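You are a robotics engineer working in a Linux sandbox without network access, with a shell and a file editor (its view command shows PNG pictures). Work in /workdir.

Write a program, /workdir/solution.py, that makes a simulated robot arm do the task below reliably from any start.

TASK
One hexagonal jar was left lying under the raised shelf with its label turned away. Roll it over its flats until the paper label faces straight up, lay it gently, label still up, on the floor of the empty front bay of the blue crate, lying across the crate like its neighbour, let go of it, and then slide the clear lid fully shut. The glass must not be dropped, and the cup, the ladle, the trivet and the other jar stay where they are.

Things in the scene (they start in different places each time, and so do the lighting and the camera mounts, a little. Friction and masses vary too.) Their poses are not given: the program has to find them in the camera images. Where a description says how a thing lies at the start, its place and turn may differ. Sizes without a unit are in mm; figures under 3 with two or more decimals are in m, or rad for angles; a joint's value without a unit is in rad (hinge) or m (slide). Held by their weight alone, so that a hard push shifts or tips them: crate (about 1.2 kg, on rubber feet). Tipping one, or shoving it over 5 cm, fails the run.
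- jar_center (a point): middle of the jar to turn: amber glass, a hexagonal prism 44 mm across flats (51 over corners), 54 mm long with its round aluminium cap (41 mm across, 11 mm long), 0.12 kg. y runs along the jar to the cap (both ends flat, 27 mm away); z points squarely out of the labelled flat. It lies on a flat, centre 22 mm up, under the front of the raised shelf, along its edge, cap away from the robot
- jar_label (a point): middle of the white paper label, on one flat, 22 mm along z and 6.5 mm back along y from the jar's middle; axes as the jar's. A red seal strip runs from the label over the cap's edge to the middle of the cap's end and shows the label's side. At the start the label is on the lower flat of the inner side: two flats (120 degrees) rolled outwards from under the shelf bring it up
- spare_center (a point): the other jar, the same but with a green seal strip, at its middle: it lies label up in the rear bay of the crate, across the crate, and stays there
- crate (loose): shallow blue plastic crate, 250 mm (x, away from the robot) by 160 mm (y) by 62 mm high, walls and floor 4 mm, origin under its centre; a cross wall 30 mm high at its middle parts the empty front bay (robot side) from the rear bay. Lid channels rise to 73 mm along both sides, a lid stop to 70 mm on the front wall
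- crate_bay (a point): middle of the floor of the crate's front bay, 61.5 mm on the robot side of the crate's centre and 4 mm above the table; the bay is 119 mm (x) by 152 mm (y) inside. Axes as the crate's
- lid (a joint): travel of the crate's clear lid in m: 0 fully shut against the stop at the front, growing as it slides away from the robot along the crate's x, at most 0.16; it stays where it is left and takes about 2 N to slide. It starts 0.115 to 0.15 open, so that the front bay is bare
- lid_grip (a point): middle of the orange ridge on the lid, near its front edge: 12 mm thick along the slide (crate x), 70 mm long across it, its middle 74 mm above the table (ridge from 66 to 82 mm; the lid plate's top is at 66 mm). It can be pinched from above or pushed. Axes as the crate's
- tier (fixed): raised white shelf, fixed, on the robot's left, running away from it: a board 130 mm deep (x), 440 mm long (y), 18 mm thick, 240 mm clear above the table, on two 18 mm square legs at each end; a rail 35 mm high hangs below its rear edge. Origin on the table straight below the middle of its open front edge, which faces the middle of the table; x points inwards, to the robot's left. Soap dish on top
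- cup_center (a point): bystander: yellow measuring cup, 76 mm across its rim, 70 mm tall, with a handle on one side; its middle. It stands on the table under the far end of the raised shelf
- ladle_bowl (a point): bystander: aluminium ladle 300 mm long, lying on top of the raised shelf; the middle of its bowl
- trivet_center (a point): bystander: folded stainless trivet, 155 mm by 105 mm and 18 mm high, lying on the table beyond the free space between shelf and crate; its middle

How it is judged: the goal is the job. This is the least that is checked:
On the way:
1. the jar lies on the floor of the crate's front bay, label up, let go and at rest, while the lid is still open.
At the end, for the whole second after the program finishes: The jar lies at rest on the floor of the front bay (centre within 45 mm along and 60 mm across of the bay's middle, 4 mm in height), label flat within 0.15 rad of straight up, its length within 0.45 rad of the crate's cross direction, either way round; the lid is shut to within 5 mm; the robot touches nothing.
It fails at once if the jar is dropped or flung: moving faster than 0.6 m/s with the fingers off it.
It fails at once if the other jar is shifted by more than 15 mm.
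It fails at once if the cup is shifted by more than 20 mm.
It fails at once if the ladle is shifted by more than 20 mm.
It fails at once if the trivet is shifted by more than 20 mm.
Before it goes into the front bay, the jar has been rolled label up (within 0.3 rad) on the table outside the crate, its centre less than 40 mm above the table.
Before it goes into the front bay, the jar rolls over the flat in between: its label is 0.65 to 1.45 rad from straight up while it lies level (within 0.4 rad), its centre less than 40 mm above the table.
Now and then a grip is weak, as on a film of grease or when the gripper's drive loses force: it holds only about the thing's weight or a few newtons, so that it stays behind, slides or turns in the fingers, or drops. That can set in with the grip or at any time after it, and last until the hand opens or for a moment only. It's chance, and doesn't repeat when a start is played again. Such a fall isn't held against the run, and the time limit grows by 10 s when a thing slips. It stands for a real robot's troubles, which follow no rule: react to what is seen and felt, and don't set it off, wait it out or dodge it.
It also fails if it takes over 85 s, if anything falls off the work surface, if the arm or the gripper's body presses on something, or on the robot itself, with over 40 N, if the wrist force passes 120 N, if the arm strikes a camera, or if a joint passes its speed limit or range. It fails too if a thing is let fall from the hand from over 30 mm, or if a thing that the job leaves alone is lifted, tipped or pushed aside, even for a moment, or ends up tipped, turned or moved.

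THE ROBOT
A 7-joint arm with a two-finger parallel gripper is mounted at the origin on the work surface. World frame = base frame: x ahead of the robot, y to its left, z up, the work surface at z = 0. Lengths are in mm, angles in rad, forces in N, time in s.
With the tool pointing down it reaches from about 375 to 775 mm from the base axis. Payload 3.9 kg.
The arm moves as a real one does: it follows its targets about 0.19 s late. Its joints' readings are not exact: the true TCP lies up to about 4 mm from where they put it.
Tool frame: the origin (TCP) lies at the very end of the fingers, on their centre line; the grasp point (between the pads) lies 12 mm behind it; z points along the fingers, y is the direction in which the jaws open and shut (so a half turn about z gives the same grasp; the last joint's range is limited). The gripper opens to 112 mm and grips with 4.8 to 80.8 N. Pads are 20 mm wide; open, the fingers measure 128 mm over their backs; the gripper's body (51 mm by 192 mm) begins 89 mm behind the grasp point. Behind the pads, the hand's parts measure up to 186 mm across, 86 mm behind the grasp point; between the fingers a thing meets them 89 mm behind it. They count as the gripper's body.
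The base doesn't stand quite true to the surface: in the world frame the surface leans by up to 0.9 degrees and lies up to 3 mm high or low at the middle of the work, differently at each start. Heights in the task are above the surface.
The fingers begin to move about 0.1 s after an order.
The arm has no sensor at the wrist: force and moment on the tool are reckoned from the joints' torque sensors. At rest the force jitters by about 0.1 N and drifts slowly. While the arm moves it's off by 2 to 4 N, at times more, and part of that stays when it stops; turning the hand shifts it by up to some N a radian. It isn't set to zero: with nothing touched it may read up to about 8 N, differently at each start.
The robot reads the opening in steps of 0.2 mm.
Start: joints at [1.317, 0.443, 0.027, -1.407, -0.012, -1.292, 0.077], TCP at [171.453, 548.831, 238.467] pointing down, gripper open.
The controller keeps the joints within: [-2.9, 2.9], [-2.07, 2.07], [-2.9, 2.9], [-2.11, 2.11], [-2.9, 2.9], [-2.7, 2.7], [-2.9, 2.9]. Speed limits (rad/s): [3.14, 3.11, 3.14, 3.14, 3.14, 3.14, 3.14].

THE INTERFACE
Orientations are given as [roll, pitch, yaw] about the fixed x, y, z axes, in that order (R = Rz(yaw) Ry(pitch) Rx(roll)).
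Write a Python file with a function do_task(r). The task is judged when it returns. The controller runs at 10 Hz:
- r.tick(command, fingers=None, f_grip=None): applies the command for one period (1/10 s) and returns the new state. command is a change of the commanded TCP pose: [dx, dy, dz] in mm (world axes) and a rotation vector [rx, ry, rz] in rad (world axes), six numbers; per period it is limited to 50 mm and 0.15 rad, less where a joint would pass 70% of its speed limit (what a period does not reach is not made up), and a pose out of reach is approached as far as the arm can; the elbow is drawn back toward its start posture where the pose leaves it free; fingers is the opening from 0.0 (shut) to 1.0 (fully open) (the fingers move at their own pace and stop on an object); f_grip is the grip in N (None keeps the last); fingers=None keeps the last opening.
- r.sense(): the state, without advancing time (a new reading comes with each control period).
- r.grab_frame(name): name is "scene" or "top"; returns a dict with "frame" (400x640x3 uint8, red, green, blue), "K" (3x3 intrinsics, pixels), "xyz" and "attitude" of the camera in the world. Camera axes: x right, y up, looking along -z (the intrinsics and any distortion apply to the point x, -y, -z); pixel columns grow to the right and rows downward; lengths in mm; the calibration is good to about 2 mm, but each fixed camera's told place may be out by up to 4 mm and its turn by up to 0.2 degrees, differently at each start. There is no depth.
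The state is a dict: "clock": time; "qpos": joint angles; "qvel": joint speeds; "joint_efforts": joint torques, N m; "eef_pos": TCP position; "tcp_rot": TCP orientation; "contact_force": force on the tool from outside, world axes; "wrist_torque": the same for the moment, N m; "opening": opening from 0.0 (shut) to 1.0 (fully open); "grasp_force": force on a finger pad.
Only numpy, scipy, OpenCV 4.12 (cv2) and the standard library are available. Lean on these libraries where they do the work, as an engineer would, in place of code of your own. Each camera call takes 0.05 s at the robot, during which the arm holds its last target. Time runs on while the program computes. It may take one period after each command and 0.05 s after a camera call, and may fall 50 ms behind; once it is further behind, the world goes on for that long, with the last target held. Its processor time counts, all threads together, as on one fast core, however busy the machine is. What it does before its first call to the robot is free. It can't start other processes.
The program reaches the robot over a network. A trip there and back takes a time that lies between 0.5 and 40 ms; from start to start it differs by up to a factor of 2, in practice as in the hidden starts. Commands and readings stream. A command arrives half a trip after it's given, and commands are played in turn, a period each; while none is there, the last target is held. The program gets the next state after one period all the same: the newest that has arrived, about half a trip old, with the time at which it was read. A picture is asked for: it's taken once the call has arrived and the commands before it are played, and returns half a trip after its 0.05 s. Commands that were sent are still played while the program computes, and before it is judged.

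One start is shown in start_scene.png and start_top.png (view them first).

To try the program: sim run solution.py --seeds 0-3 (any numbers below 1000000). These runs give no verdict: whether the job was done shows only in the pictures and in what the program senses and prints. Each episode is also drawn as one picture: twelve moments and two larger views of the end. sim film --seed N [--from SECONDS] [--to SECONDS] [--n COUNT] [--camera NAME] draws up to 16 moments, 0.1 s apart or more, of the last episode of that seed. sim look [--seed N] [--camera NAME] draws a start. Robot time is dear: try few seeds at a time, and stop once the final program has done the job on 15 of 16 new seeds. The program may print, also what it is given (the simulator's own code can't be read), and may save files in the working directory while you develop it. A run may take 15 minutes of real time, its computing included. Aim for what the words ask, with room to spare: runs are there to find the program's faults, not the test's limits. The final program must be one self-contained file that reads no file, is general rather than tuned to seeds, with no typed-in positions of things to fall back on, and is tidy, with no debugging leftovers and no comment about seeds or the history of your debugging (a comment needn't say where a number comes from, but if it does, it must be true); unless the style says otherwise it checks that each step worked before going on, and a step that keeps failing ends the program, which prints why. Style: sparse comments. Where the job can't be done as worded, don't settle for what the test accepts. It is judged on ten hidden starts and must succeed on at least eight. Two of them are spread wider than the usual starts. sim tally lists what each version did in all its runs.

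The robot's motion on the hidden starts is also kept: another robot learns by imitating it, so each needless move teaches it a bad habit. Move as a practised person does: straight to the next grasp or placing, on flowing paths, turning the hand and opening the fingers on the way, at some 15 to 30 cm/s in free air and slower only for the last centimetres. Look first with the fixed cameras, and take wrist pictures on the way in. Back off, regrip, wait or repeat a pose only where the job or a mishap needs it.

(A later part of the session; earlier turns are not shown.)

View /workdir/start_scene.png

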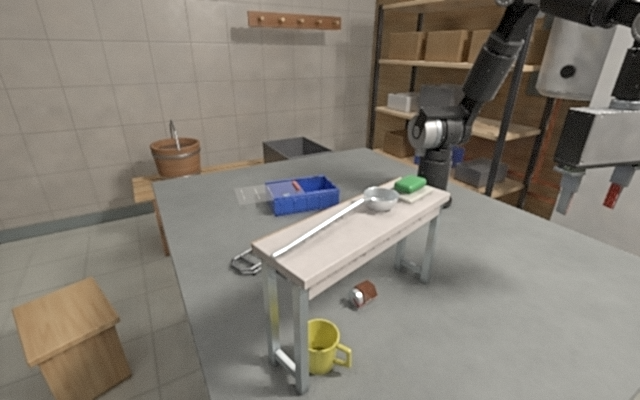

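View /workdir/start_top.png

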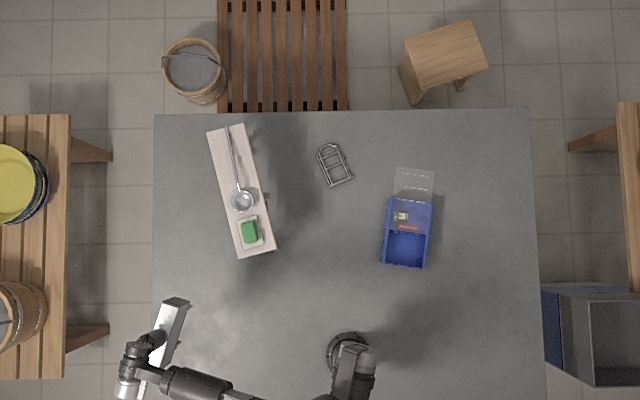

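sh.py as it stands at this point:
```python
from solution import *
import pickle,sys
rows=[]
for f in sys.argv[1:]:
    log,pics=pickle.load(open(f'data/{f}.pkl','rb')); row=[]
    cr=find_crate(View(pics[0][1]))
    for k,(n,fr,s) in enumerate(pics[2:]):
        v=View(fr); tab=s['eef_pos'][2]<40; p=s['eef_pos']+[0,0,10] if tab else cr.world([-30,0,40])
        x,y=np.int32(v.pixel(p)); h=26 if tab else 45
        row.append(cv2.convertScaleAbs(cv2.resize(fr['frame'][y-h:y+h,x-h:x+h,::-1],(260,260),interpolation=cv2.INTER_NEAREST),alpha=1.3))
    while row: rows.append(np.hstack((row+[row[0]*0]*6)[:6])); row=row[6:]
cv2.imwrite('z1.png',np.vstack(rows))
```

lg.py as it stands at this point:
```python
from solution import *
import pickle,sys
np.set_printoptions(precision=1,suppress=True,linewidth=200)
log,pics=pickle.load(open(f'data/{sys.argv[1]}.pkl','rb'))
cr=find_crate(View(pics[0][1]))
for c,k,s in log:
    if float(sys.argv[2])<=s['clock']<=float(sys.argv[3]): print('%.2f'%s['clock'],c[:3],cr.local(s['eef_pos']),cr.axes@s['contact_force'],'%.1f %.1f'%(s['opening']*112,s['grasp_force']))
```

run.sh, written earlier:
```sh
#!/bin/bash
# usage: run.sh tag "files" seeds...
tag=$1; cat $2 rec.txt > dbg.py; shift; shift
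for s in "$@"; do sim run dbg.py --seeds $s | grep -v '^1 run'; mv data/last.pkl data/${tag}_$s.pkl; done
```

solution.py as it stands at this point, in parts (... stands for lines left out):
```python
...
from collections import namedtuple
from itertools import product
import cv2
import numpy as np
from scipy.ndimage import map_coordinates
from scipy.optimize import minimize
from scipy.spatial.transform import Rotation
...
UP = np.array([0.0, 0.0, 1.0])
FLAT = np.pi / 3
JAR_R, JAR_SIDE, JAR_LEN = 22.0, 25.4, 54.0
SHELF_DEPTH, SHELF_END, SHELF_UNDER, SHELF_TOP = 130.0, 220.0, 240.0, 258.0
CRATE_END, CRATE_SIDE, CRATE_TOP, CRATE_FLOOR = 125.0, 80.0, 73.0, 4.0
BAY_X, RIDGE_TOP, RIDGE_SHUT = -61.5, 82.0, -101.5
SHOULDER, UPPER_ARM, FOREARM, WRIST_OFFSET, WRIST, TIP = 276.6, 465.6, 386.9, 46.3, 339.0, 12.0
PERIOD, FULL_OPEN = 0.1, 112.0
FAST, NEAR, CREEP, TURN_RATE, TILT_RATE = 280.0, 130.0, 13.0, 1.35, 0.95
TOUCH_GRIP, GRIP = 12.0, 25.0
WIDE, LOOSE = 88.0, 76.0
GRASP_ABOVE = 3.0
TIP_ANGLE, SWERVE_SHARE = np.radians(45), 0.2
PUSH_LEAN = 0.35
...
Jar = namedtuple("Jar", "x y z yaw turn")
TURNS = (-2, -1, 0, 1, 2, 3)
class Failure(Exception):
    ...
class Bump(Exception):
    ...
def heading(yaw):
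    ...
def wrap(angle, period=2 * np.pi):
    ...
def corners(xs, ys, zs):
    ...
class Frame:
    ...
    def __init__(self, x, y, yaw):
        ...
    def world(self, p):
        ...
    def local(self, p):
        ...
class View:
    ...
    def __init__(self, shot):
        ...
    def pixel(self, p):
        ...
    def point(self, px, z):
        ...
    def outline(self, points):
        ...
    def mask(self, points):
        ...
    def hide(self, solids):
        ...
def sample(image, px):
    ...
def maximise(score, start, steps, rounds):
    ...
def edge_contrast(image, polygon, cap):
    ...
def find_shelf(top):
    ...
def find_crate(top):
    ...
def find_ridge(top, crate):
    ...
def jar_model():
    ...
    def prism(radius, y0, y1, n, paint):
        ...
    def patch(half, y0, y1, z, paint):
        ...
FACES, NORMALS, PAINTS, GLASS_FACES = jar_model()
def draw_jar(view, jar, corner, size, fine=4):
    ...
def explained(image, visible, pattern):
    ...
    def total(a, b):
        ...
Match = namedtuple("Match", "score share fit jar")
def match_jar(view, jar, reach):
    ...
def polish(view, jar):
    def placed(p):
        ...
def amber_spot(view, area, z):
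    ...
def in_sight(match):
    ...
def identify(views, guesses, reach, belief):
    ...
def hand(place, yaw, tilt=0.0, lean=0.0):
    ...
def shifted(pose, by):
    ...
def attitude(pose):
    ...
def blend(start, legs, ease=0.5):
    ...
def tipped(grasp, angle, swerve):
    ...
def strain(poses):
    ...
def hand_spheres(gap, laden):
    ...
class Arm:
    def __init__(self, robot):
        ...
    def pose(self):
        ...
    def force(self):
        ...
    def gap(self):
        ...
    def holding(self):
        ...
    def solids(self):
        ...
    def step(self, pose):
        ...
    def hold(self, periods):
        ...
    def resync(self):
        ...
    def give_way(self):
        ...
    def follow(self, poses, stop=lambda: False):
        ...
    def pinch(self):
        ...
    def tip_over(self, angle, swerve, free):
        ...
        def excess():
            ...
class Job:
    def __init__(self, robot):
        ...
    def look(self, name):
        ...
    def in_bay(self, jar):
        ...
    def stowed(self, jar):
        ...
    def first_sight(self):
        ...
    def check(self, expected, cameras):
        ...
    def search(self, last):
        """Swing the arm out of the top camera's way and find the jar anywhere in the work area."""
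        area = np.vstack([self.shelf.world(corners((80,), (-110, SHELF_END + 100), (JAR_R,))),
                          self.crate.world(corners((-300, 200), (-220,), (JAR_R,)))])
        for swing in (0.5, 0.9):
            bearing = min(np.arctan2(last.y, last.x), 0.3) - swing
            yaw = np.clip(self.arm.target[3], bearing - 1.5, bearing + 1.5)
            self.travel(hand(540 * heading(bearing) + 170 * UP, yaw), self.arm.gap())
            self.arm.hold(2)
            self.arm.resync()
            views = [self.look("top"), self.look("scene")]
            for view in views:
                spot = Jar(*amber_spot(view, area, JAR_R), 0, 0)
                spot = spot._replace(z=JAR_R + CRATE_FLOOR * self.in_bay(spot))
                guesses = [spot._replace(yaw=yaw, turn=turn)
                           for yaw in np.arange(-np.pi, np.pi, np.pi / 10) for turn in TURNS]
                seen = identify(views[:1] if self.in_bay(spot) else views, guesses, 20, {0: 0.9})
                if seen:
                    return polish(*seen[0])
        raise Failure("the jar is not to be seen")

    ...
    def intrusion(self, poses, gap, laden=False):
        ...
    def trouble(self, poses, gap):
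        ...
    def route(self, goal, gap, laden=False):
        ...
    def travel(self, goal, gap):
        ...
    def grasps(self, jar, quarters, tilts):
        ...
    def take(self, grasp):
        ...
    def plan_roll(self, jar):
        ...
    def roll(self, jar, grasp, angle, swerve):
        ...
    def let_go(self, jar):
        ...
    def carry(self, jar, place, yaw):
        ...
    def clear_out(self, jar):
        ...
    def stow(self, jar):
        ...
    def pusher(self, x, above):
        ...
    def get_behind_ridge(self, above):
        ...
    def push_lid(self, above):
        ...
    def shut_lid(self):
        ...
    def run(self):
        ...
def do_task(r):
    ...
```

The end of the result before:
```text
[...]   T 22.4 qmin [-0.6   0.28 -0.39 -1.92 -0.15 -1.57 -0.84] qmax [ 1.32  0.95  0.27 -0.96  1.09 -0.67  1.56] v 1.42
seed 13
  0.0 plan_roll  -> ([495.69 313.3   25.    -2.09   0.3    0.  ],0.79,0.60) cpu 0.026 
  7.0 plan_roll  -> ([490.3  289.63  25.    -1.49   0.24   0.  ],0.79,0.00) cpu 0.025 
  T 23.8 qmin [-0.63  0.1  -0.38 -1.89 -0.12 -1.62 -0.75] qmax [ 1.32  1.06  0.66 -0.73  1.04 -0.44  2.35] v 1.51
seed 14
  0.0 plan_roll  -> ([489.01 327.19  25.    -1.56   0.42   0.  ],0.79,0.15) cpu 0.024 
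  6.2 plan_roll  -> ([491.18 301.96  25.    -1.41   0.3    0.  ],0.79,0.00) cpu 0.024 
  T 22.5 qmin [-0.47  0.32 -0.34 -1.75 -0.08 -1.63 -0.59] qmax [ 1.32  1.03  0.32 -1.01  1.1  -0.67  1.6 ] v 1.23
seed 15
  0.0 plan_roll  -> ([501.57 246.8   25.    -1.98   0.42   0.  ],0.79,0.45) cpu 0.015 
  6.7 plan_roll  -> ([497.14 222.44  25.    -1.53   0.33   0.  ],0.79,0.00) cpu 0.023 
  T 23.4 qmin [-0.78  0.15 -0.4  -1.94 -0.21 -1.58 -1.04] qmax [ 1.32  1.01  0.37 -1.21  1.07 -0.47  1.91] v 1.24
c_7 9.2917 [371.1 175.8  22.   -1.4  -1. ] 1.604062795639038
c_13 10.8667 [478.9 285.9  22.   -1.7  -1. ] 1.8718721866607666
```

```bash
cd /workdir; sed -i 's/np.pi, np.pi \/ 10)/np.pi, np.pi \/ 8)/' solution.py; ./run.sh d "solution.py trace.txt" 13 7 5 9 15 | grep -v -e route -e printed -e first_s| sed 's/(forces.*limit)//'; python3 sh.py d_13 d_7 d_5 d_9 d_15
```

View /workdir/z1.png

```text
seed 13: ran (24.45 s, 0.22 s of it while the program computed)
  peaks : {'wrist_N': 28.33, 'joint_speed': 0.43}
      0.0 plan_roll  -> ([495.88 313.31  25.    -2.07   0.3    0.  ],0.79,0.60) cpu 0.020 
          tip gap 55.2 grip 11.6 f0 11 [27 21 16 14 15 15 10 -1 -1  0 -1 -2  1  4  7  6  5 -2 -2 -2] dz -0.5 err [ 1.17  0.05  1.49  0.   -0.    0.01] q [-0.44  0.94  0.65 -1.84  0.85 -0.8   0.78]
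      7.3 check (Jar(491,290,22,yaw -1.47,turn -1),(scene,top)) -> Jar(491,290,22,yaw -1.47,turn -1) cpu 0.118 
      7.3 plan_roll  -> ([491.05 289.53  25.    -1.47   0.24   0.  ],0.79,0.00) cpu 0.024 
          tip gap 54.0 grip 12.0 f0 0 [ 2  4  9 26 26 15  0 -1 -1  2  5  6  4 -2 -2 -3] dz 0.4 err [-0.39  1.31  1.01  0.01 -0.01  0.  ] q [-0.38  0.89  0.53 -1.82  0.87 -0.86  0.77]
     10.8 check (Jar(494,264,22,yaw -1.47,turn 0),(scene,top)) -> Jar(494,264,22,yaw -1.47,turn 0) cpu 0.077 
     17.4 carry  -> Jar(533,-273,26,yaw 0.02,turn 0) cpu 0.371 
     19.1 check (Jar(533,-273,26,yaw 0.02,turn 0),(top)) -> Jar(533,-273,26,yaw 0.02,turn 0) cpu 0.063 
     23.1 shut_lid  -> None cpu 0.069 ridge -100.9
seed 13 drawn, picture: /workdir/pics/film_28_13.png
seed 7: ran (23.8 s, 0.16 s of it while the program computed)
  peaks : {'wrist_N': 24.2, 'joint_speed': 0.26}
      0.0 plan_roll  -> ([373.46 198.76  25.    -1.37   0.39   0.  ],0.79,0.30) cpu 0.028 
          tip gap 54.0 grip 12.0 f0 4 [ 4  5 21 16 10  6  6  7  5  5  2  1 -1 -1 -1  0  0  0] dz 0.1 err [-0.42  1.66  0.84  0.   -0.    0.  ] q [-0.24  0.99  0.15 -1.69  0.76 -1.39  0.44]
      6.7 check (Jar(382,175,22,yaw -1.07,turn -1),(scene,top)) -> Jar(382,175,22,yaw -1.07,turn -1) cpu 0.131 
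      6.7 plan_roll  -> ([382.07 175.17  25.    -1.07   0.3    0.  ],0.79,0.15) cpu 0.020 
          tip gap 54.0 grip 11.9 f0 -1 [-1 -1 -1 -2 -1 -2 -2  0 -2  0 -1  0  2  2 -3 -3 -2] dz -4.8 err [ 0.46  1.06  1.41  0.   -0.01  0.01] q [-0.24  0.98  0.23 -1.61  0.58 -1.4   0.53]
     10.4 check (Jar(396,154,22,yaw -0.92,turn 0),(scene,top)) -> Jar(396,154,22,yaw -0.92,turn 0) cpu 0.115 
     16.8 carry  -> Jar(401,-311,26,yaw -0.18,turn 0) cpu 0.134 
     18.5 check (Jar(401,-311,26,yaw -0.18,turn 0),(top)) -> Jar(401,-311,26,yaw -0.18,turn 0) cpu 0.048 
     22.4 shut_lid  -> None cpu 0.069 ridge -104.3
seed 7 drawn, picture: /workdir/pics/film_29_7.png
seed 5: ran (24.19 s, 0.26 s of it while the program computed)
  peaks : {'wrist_N': 31.11, 'joint_speed': 0.48}
      0.0 plan_roll  -> ([540.88 257.04  25.    -2.05   0.36   0.  ],0.79,0.45) cpu 0.024 
          tip gap 54.0 grip 12.0 f0 24 [26 17 13 13 13 -1 -1 -2  0 -2  0  2  7  6  4  2 -6 -5 -5] dz -1.8 err [ 0.6   1.05  1.72  0.01 -0.    0.01] q [-0.53  0.99  0.59 -1.78  0.91 -0.87  0.71]
      7.6 check (Jar(535,233,22,yaw -1.60,turn -1),(scene,top)) -> Jar(535,233,22,yaw -1.60,turn -1) cpu 0.133 
      7.6 plan_roll  -> ([534.64 233.08  25.    -1.6    0.24   0.  ],0.79,0.00) cpu 0.020 
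          tip gap 54.0 grip 12.0 f0 5 [14 23 21 20 17 20 -4 -4  7 15 16 15 13 -6 -6 -6] dz 2.5 err [-0.75  0.59 -0.08  0.   -0.01 -0.  ] q [-0.47  0.89  0.51 -1.79  0.88 -0.86  0.78]
     11.2 check (Jar(534,208,22,yaw -1.60,turn 0),(scene,top)) -> Jar(534,208,22,yaw -1.60,turn 0) cpu 0.112 
     17.4 carry  -> Jar(447,-195,26,yaw -0.18,turn 0) cpu 0.117 
     19.1 check (Jar(447,-195,26,yaw -0.18,turn 0),(top)) -> Jar(447,-195,26,yaw -0.18,turn 0) cpu 0.039 
     22.8 shut_lid  -> None cpu 0.064 ridge -102.8
seed 5 drawn, picture: /workdir/pics/film_30_5.png
seed 9: ran (23.47 s, 0.12 s of it while the program computed)
  peaks : {'wrist_N': 36.0, 'joint_speed': 0.48}
      0.0 plan_roll  -> ([558.4  215.64  25.    -1.83   0.39   0.  ],0.79,0.15) cpu 0.020 
          tip gap 54.0 grip 12.0 f0 22 [21 16 12 16 11 -2 -2 -2  4  6 11  9  8  7 -1 -1 -2] dz 0.1 err [-1.08  0.01 -0.47 -0.   -0.01 -0.  ] q [-0.54  0.99  0.48 -1.74  1.   -0.96  0.65]
      7.3 check (Jar(554,191,22,yaw -1.68,turn -1),(scene,top)) -> Jar(554,191,22,yaw -1.68,turn -1) cpu 0.093 
      7.3 plan_roll  -> ([553.87 190.72  25.    -1.68   0.3    0.  ],0.79,0.00) cpu 0.012 
          tip gap 54.0 grip 12.0 f0 1 [-1 -1 -1  0  0  0 -1 -3  6 15 19 18 15 -2  0  1] dz -2.3 err [ 0.57 -0.73  1.34  0.01 -0.01  0.01] q [-0.56  0.93  0.49 -1.76  0.91 -0.91  0.73]
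     10.8 check (Jar(551,165,22,yaw -1.68,turn 0),(scene,top)) -> Jar(551,165,22,yaw -1.68,turn 0) cpu 0.121 
     16.6 carry  -> Jar(410,-271,26,yaw 0.19,turn 0) cpu 0.246 
     18.3 check (Jar(410,-271,26,yaw 0.19,turn 0),(top)) -> Jar(410,-271,26,yaw 0.19,turn 0) cpu 0.044 
     22.1 shut_lid  -> None cpu 0.062 ridge -99.4
seed 9 drawn, picture: /workdir/pics/film_31_9.png
seed 15: ran (31.26 s, 0.12 s of it while the program computed)
  peaks : {'wrist_N': 40.41, 'joint_speed': 0.4}
      0.0 plan_roll  -> ([501.2  247.06  25.    -1.99   0.42   0.  ],0.79,0.45) cpu 0.020 
          tip gap 54.0 grip 12.0 f0 21 [34 35 25 20 17 -1 -1  0 11 17 16 15 13 12 10 10 -1  1  0] dz 2.7 err [ 0.04 -0.19 -0.49 -0.   -0.01 -0.  ] q [-0.44  0.99  0.4  -1.78  1.01 -1.05  0.56]
      7.2 check (Jar(496,223,22,yaw -1.54,turn -1),(scene,top)) -> Jar(496,223,22,yaw -1.54,turn -1) cpu 0.117 
      7.2 plan_roll  -> ([496.44 222.77  25.    -1.54   0.33   0.  ],0.79,0.00) cpu 0.024 
          tip gap 54.0 grip 12.0 f0 -1 [-1 -2 -1 -1 -2 -1 -2 -2 18 22 23 18 15 -3 -2 -2] dz -1.9 err [ 0.4  -0.57  1.08  0.01 -0.01  0.01] q [-0.47  0.93  0.42 -1.8   0.93 -0.99  0.63]
     10.7 check (Jar(497,197,22,yaw -1.54,turn 0),(scene,top)) -> Jar(497,197,22,yaw -1.54,turn 0) cpu 0.120 
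     17.9 carry  -> Jar(415,-305,26,yaw 0.19,turn 0) cpu 0.205 
     19.5 check (Jar(415,-305,26,yaw 0.19,turn 0),(top)) -> Jar(415,-305,26,yaw 0.19,turn 0) cpu 0.031 
    Stopped: the lid does not shut
seed 15 drawn, picture: /workdir/pics/film_32_15.png
```

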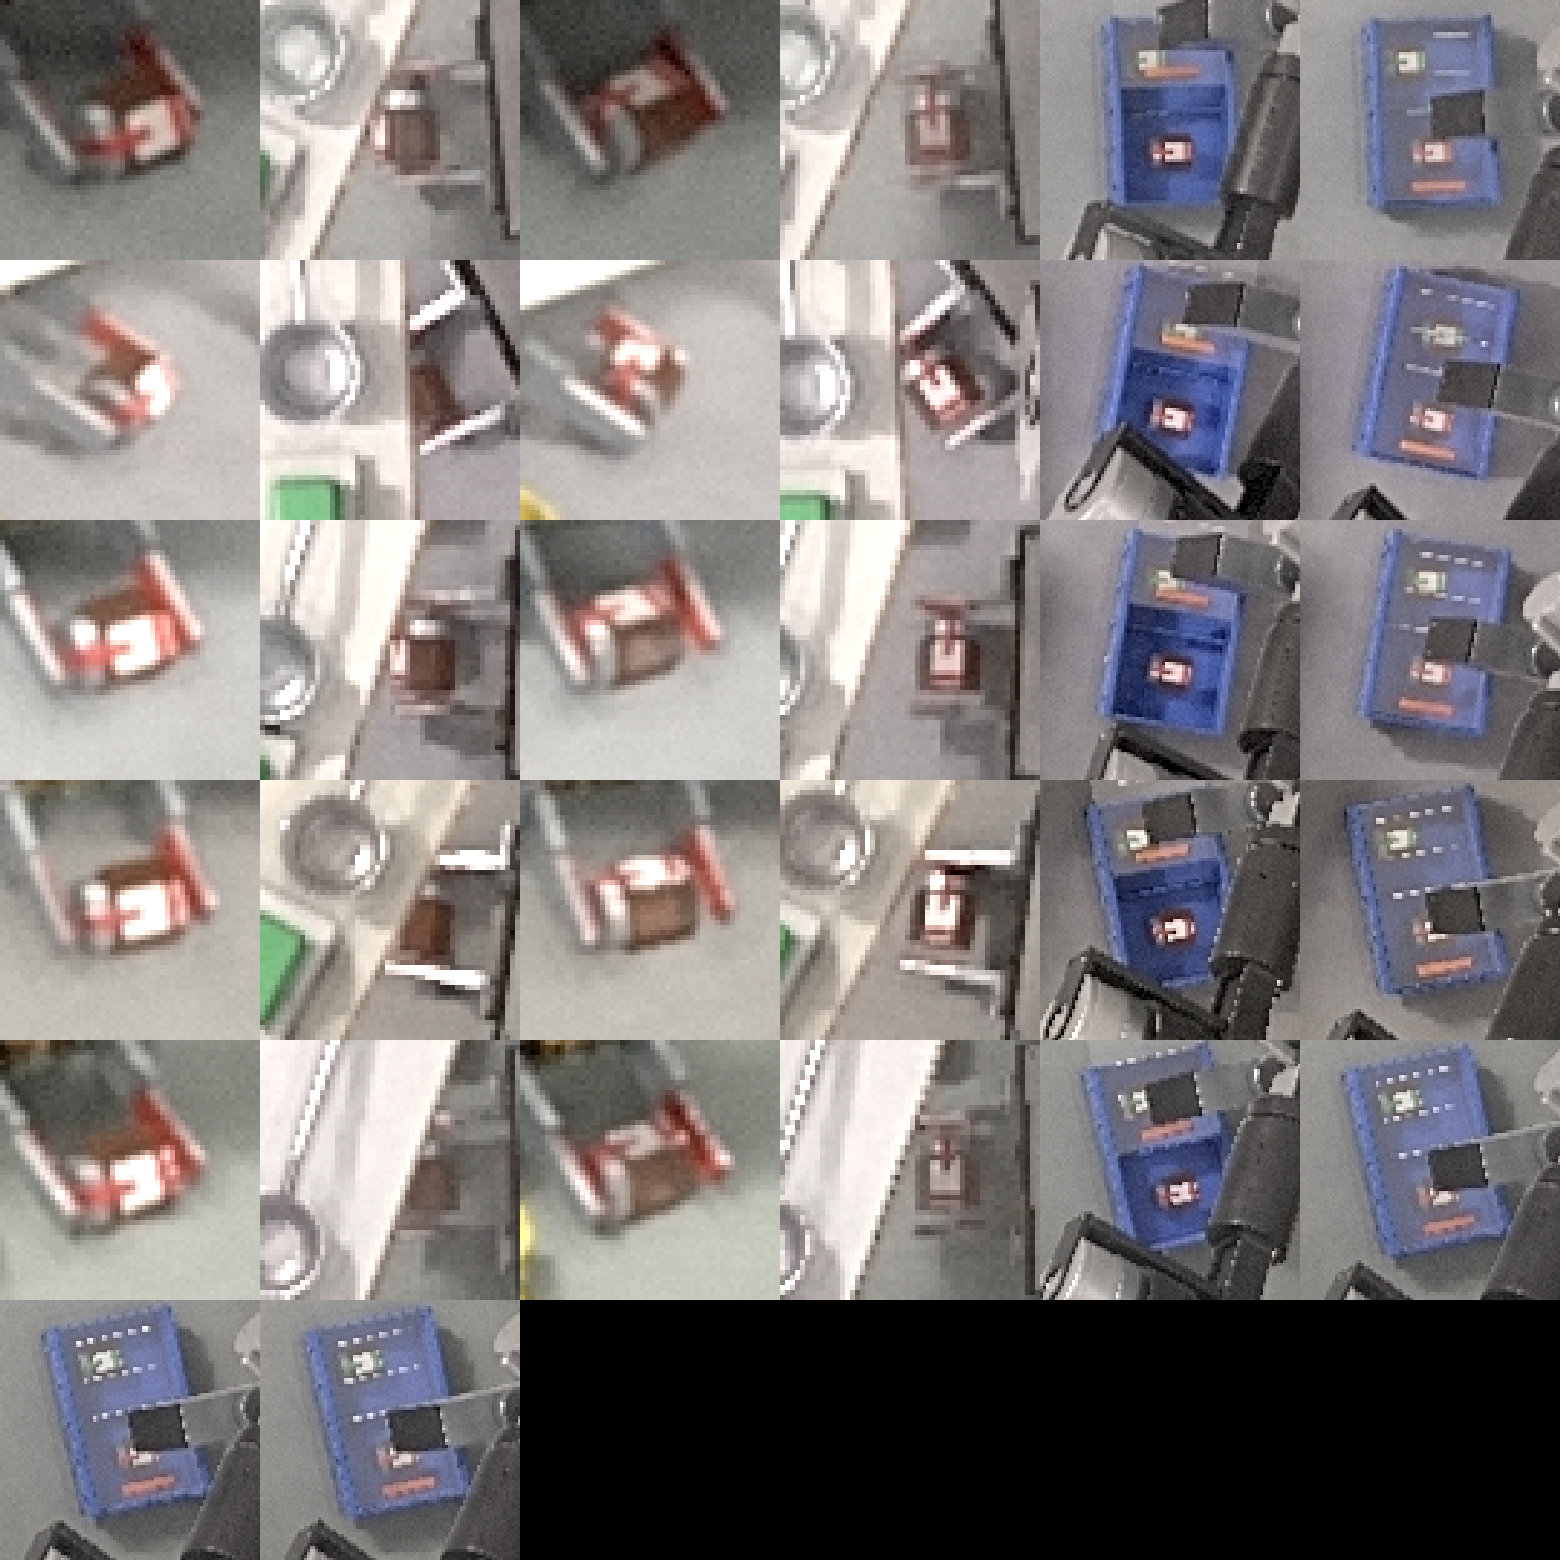

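```bash
cd /workdir; cat > t8.py <<'E'
from solution import *
import pickle,sys
np.set_printoptions(precision=2,suppress=True,linewidth=200)
for f in sys.argv[1:]:
    log,pics=pickle.load(open(f'data/{f}.pkl','rb'));cr=find_crate(View(pics[0][1]));print(f,round(find_ridge(View(pics[0][1]),cr),1))
    for n,fr,st in pics[7:]:
        v=View(fr);c2=find_crate(v);print('  ',find_ridge(v,cr),find_ridge(v,c2),cr.local(c2.origin),round(c2.yaw-cr.yaw,3))
E
python3 t8.py d_15 d_9 d_7 d_5 d_13 c_11 c_12; python3 lg.py d_15 19.5 31 | awk 'NR%1==0' | cut -c1-100 | head -120
```

```text
d_15 28.2
   -96.47983695096376 -94.69360550360325 [-1.95  0.12  0.  ] -0.014
   -96.98029101576562 -94.92635975522124 [-2.19 -0.14  0.  ] -0.016
   -98.44517420867793 -94.59091542584771 [-3.9   0.32  0.  ] -0.023
d_9 49.1
   -99.41732306710115 -97.073314867692 [-2.05 -0.08  0.  ] -0.005
d_7 31.0
   -104.32574143065872 -100.06506550234577 [-4.34 -0.16  0.  ] -0.002
d_5 41.4
   -102.76411564319652 -94.93502572285297 [-7.81 -0.57  0.  ] 0.006
d_13 48.1
   -100.92394277543927 -96.81974943913534 [-4.12 -0.01  0.  ] -0.001
c_11 44.5
   -100.13775465899552 -97.70878972003514 [-2.36 -0.66  0.  ] -0.01
c_12 29.7
   -100.65549315836492 -96.73731811845465 [-3.85  0.59  0.  ] -0.001
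19.51 [ 0.   0.  -0.4] [64.7 -8.7 80. ] [ 1.4 -1.7  1.1] 0.5 0.0
19.69 [-0.4 -0.1  0. ] [65.3 -8.8 74.3] [ 0.5 -1.5  1.2] 0.5 0.0
19.79 [-2.7 -0.5  0. ] [65.7 -9.3 73.4] [ 0.4 -2.   1.1] 0.5 0.0
19.89 [-5.9 -1.2  0. ] [ 66.  -10.2  73.2] [ 0.7 -1.5  0.7] 0.5 0.0
19.99 [-8.7 -1.7  0. ] [ 64.6 -10.6  71.8] [ 1.4 -2.3  0.5] 0.5 0.0
20.09 [-11.   -2.2   0. ] [58.9 -8.  68.6] [ 1.5 -1.1 -0.7] 0.5 0.0
20.19 [-13.6  -2.7   0. ] [50.8 -7.3 68.8] [ 0.6 -1.3  1.1] 0.5 0.0
20.29 [-15.3  -3.    0. ] [40.  -8.2 70.1] [ 3.7 -0.1 -2.1] 0.5 1.3
20.39 [-15.6  -3.    0. ] [26.8 -8.7 71.1] [ 4.9 -1.1 -1.6] 0.5 1.3
20.49 [-15.6  -3.    0. ] [12.1 -8.9 71.4] [ 3.9 -2.   0.5] 0.5 1.3
20.59 [-15.6  -3.    0. ] [-3.3 -9.  71.5] [ 2.6 -3.  -1.5] 0.5 1.3
20.69 [-14.3  -2.8   0. ] [-19.   -9.1  71.6] [ 2.6 -1.5 -0.5] 0.5 1.3
20.79 [-10.  -2.   0.] [-34.6  -9.2  71.6] [ 3.9 -2.6 -1.6] 0.5 1.3
20.89 [-4.8 -0.9  0. ] [-49.   -9.4  71.8] [ 0.5 -0.7 -0.5] 0.5 1.2
20.99 [-1.6 -0.3  0. ] [-60.1  -9.7  72.1] [ 0.3 -1.  -1.5] 0.5 1.1
21.09 [-1.3 -0.2  0. ] [-66.5  -9.9  72.2] [ 2.2 -0.6 -1.7] 0.5 1.1
21.19 [-1.3 -0.2  0. ] [-69.6  -9.8  72.2] [ 2.4 -1.9 -0.6] 0.5 1.0
21.29 [-1.3 -0.2  0. ] [-71.5  -9.8  72.1] [ 3.7 -2.5  1.4] 0.5 1.0
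21.39 [-1.3 -0.2  0. ] [-73.   -9.8  72.1] [ 2.6 -3.2  1.6] 0.5 1.0
21.49 [-1.3 -0.2  0. ] [-74.5  -9.8  72.1] [ 3.3 -3.   1.5] 0.5 1.0
21.59 [-1.3 -0.2  0. ] [-75.8  -9.8  72.1] [ 3.6 -3.2  1.7] 0.5 1.0
21.69 [-1.3 -0.2  0. ] [-77.2  -9.8  72.1] [ 2.8 -3.   1.7] 0.5 1.0
21.79 [-1.3 -0.2  0. ] [-77.4  -9.8  72.1] [ 6.7 -2.5  0.8] 0.5 2.9
21.89 [4.1 1.  0.6] [-78.4  -9.7  72.1] [ 5.2 -1.5  0.4] 0.5 2.6
21.99 [ 0.5  0.1 -0. ] [-79.1  -9.7  72.2] [ 4.8 -1.  -0.9] 0.5 2.1
22.09 [3.5 0.7 0.7] [-79.   -9.7  72.2] [ 2.7 -2.4 -0.5] 0.5 1.3
22.19 [8.5 1.7 3.4] [-79.   -9.7  72.2] [ 1.3 -2.7 -0.6] 0.5 0.8
22.29 [13.1  2.6  7.1] [-76.7 -11.5  74.2] [-0.1 -2.6  0.1] 0.5 0.0
22.39 [15.   2.9  9.7] [-69.3 -13.6  79.8] [-0.1 -2.4  1. ] 0.5 0.0
22.49 [13.8  2.7  9.4] [-55.6 -13.3  86.7] [-0.3 -0.2  3. ] 0.5 0.0
22.59 [9.5 1.9 6.4] [-40.2 -11.9  94.4] [ 0.5 -1.8  0.7] 0.5 0.0
22.69 [4.2 0.8 2.9] [-26.6 -11.4 102.4] [-0.9 -1.8  0.6] 0.5 0.0
22.79 [0.6 0.1 0.4] [-16.3 -10.7 108.6] [-0.2 -1.9  1.3] 0.5 0.0
22.98 [-0.7 -0.1 -0.1] [ -8.2  -9.2 112.4] [ 0.8 -1.6  1.9] 0.5 0.0
23.07 [-4.8 -1.  -1. ] [ -7.9  -9.3 112.6] [ 0.7 -1.8  1.4] 0.5 0.0
23.18 [-10.7  -2.1  -2.6] [ -8.   -9.5 112.5] [ 0.6 -2.1  1.6] 0.5 0.0
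23.27 [-13.7  -2.7  -5.3] [-10.6  -6.9 110.5] [ 0.8 -1.5  2.9] 0.5 0.0
23.38 [-12.1  -2.4  -8.2] [-19.2  -4.9 105.4] [ 0.  -0.9 -1.1] 0.5 0.0
23.48 [-6.6 -1.3 -9.7] [-32.9  -6.8 101. ] [ 1.  -2.9  0.6] 0.5 0.0
23.57 [-1.5 -0.3 -8.6] [-45.5  -8.9  95.1] [ 0.2 -3.3  0.9] 0.5 0.0
23.68 [-0.  -0.  -5.5] [-53.2 -10.1  88.4] [ 0.3 -2.5 -0.5] 0.5 0.0
23.77 [ 0.   0.  -2.3] [-56.  -11.1  83.4] [ 1.5 -1.9 -0.4] 0.5 0.0
23.88 [ 0.   0.  -0.3] [-57.1 -11.   77.5] [ 0.6 -2.8  0.4] 0.5 0.0
23.98 [-0.4 -0.1 -0. ] [-57.8 -10.4  73. ] [ 0.2 -2.7  0.5] 0.5 0.0
24.07 [-2.5 -0.5  0. ] [-58.3 -10.1  70.7] [ 0.7 -2.2 -0. ] 0.5 0.0
24.18 [-4.  -0.8  0. ] [-59.2 -10.   69.7] [ 0.9 -1.3  0.9] 0.5 0.0
24.27 [-3.5 -0.7  0. ] [-61.6  -9.6  68.6] [ 0.4 -0.9  0.3] 0.5 0.0
24.38 [-1.8 -0.3  0. ] [-65.4  -9.1  67.1] [-0.8 -0.1  1.4] 0.5 0.0
24.48 [-1.3 -0.3  0. ] [-68.9  -8.7  65.8] [-1.  -2.2  0.3] 0.5 0.0
24.57 [-1.3 -0.3  0. ] [-71.   -8.9  66.2] [-0.9 -1.9 -0.1] 0.5 0.0
24.68 [-1.3 -0.3  0. ] [-72.2  -9.3  67.4] [ 0.2 -2.  -1.1] 0.5 0.0
24.77 [-1.3 -0.3  0. ] [-73.3  -9.5  68.3] [ 0.2 -1.8 -0.7] 0.5 0.0
24.88 [-1.3 -0.3  0. ] [-74.5  -9.6  68.7] [ 0.7 -1.8 -0.9] 0.5 0.0
24.98 [-1.3 -0.3  0. ] [-75.8  -9.7  68.9] [ 1.2 -2.5 -0.4] 0.5 0.0
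25.07 [-1.3 -0.3  0. ] [-77.1  -9.7  69. ] [ 1.7 -1.6 -0.5] 0.5 0.0
25.18 [-1.3 -0.3  0. ] [-78.4  -9.7  69.1] [ 2.3 -1.7  0.2] 0.5 0.0
25.27 [-1.3 -0.3  0. ] [-79.   -9.7  69.1] [ 5.2 -1.1 -0.6] 0.5 1.3
25.38 [3.6 1.  0.6] [-79.1  -9.7  69.1] [ 7.5 -1.6 -1.4] 0.5 2.7
25.48 [ 0.5  0.1 -0. ] [-79.5  -9.6  69.2] [ 6.2 -2.4 -3.2] 0.5 1.8
25.57 [3.5 0.7 0.7] [-79.4  -9.6  69.1] [ 6.1 -2.3 -3.1] 0.5 1.9
25.68 [8.5 1.7 3.4] [-79.5  -9.6  69.1] [ 6.  -2.1 -3.5] 0.5 2.0
25.77 [13.1  2.6  7.1] [-78.2 -10.7  71.2] [ 0.9 -1.7 -0.5] 0.5 0.0
25.88 [15.   2.9  9.7] [-71.  -13.1  76.7] [-1.4 -2.5  0.1] 0.5 0.0
25.98 [13.8  2.7  9.4] [-57.5 -13.2  83.8] [ 0.8 -1.5 -0.5] 0.5 0.0
26.07 [9.5 1.9 6.4] [-41.9 -11.8  91.5] [ 0.4 -1.8 -0.2] 0.5 0.0
26.18 [4.2 0.8 2.9] [-28.3 -11.2  99.6] [ 0.3 -2.2 -1.1] 0.5 0.0
26.27 [0.6 0.1 0.4] [-17.9 -10.5 105.6] [ 2.3 -1.3  1. ] 0.5 0.0
26.46 [-0.7 -0.1 -0.1] [-10.3  -9.6 109.3] [ 0.4 -2.3  0.9] 0.5 0.0
26.56 [-4.9 -1.  -0.8] [ -9.8  -9.5 109.5] [ 0.2 -2.8  1. ] 0.5 0.0
26.66 [-10.9  -2.2  -2.2] [ -9.9  -9.5 109.5] [-0.1 -2.6  1. ] 0.5 0.0
26.76 [-13.7  -2.8  -4.8] [-12.7  -6.9 107.5] [ 2.3 -3.   2.2] 0.5 0.0
26.86 [-11.6  -2.3  -7.9] [-21.3  -4.9 103. ] [ 1.9 -1.   0.5] 0.5 0.0
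26.96 [-5.9 -1.2 -9.7] [-34.8  -6.9  99.3] [ 1.1 -2.7  1.6] 0.5 0.0
27.06 [-1.2 -0.2 -8.8] [-47.1  -9.   93.6] [-0.7 -1.6  1.8] 0.5 0.0
27.16 [ 0.   0.  -5.7] [-54.2 -10.3  87.1] [-0.5 -2.9  0.7] 0.5 0.0
27.26 [-0.   0.  -2.4] [-56.7 -11.2  81.8] [ 0.3 -1.6  1.3] 0.5 0.0
27.36 [ 0.   0.  -0.3] [-57.7 -11.   75.5] [ 0.1 -1.9  1. ] 0.5 0.0
27.46 [-0.4 -0.1  0. ] [-58.4 -10.3  70.8] [ 0.  -1.3  1.3] 0.5 0.0
27.56 [-2.5 -0.5  0. ] [-58.8 -10.1  68.6] [ 0.3 -0.6  1.8] 0.5 0.0
27.66 [-3.9 -0.8  0. ] [-59.6  -9.9  67.7] [ 0.4 -0.4  2.1] 0.5 0.0
27.76 [-3.4 -0.7  0. ] [-61.9  -9.5  66.6] [ 0.5 -0.6  1.2] 0.5 0.0
27.86 [-1.7 -0.3  0. ] [-65.6  -9.   65.1] [-0.5 -1.6  1.3] 0.5 0.0
27.96 [-1.3 -0.2  0. ] [-69.   -8.6  63.8] [ 0.4 -3.   1.5] 0.5 0.0
28.06 [-1.3 -0.2  0. ] [-71.   -8.8  64.2] [ 1.  -2.   2.2] 0.5 0.0
28.16 [-1.3 -0.2  0. ] [-72.2  -9.2  65.4] [ 1.1 -1.9  0.8] 0.5 0.0
28.26 [-1.3 -0.2  0. ] [-73.3  -9.5  66.3] [ 0.5 -2.4  0.8] 0.5 0.0
28.36 [-1.3 -0.2  0. ] [-74.6  -9.6  66.7] [ 1.2 -2.3  0.7] 0.5 0.0
28.46 [-1.3 -0.2  0. ] [-75.8  -9.7  66.9] [ 0.2 -2.6  0.3] 0.5 0.0
28.56 [-1.3 -0.2  0. ] [-77.1  -9.7  67. ] [ 0.3 -3.   0.9] 0.5 0.0
28.66 [-1.3 -0.2  0. ] [-78.4  -9.7  67. ] [-0.3 -2.5  1.6] 0.5 0.0
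28.76 [-1.3 -0.2  0. ] [-79.4  -9.7  67.1] [ 1.9 -2.4  1.1] 0.5 1.0
28.86 [-1.3 -0.2  0. ] [-79.5  -9.7  67.1] [ 5.3 -2.2  0.2] 0.5 2.5
28.96 [4.5 1.2 0.6] [-80.2  -9.6  67.1] [ 5.4 -2.4 -1.3] 0.5 2.6
29.06 [0.5 0.1 0. ] [-81.   -9.6  67.1] [ 3.4 -2.3 -3.2] 0.5 1.8
29.16 [3.5 0.7 0.7] [-81.   -9.6  67.1] [ 3.5 -2.3 -3. ] 0.5 1.8
29.26 [8.5 1.7 3.4] [-81.   -9.5  67.1] [ 1.9 -2.9 -3.3] 0.5 1.3
29.36 [13.1  2.6  7.1] [-79.  -11.5  69.2] [-1.9 -2.4 -0.4] 0.5 0.0
29.46 [15.   2.9  9.7] [-71.4 -13.4  74.6] [-0.8 -1.3  0.6] 0.5 0.0
29.56 [13.8  2.7  9.4] [-57.2 -13.   81.9] [ 0.5 -2.2 -0.2] 0.5 0.0
29.66 [9.5 1.9 6.4] [-41.7 -11.6  89.6] [-0.9 -2.1  2.1] 0.5 0.0
29.76 [4.2 0.8 2.9] [-28.1 -11.   97.6] [ 1.2 -3.   1.1] 0.5 0.0
29.86 [0.6 0.1 0.4] [-17.8 -10.3 103.7] [-0.2 -2.2  2.5] 0.5 0.0
```

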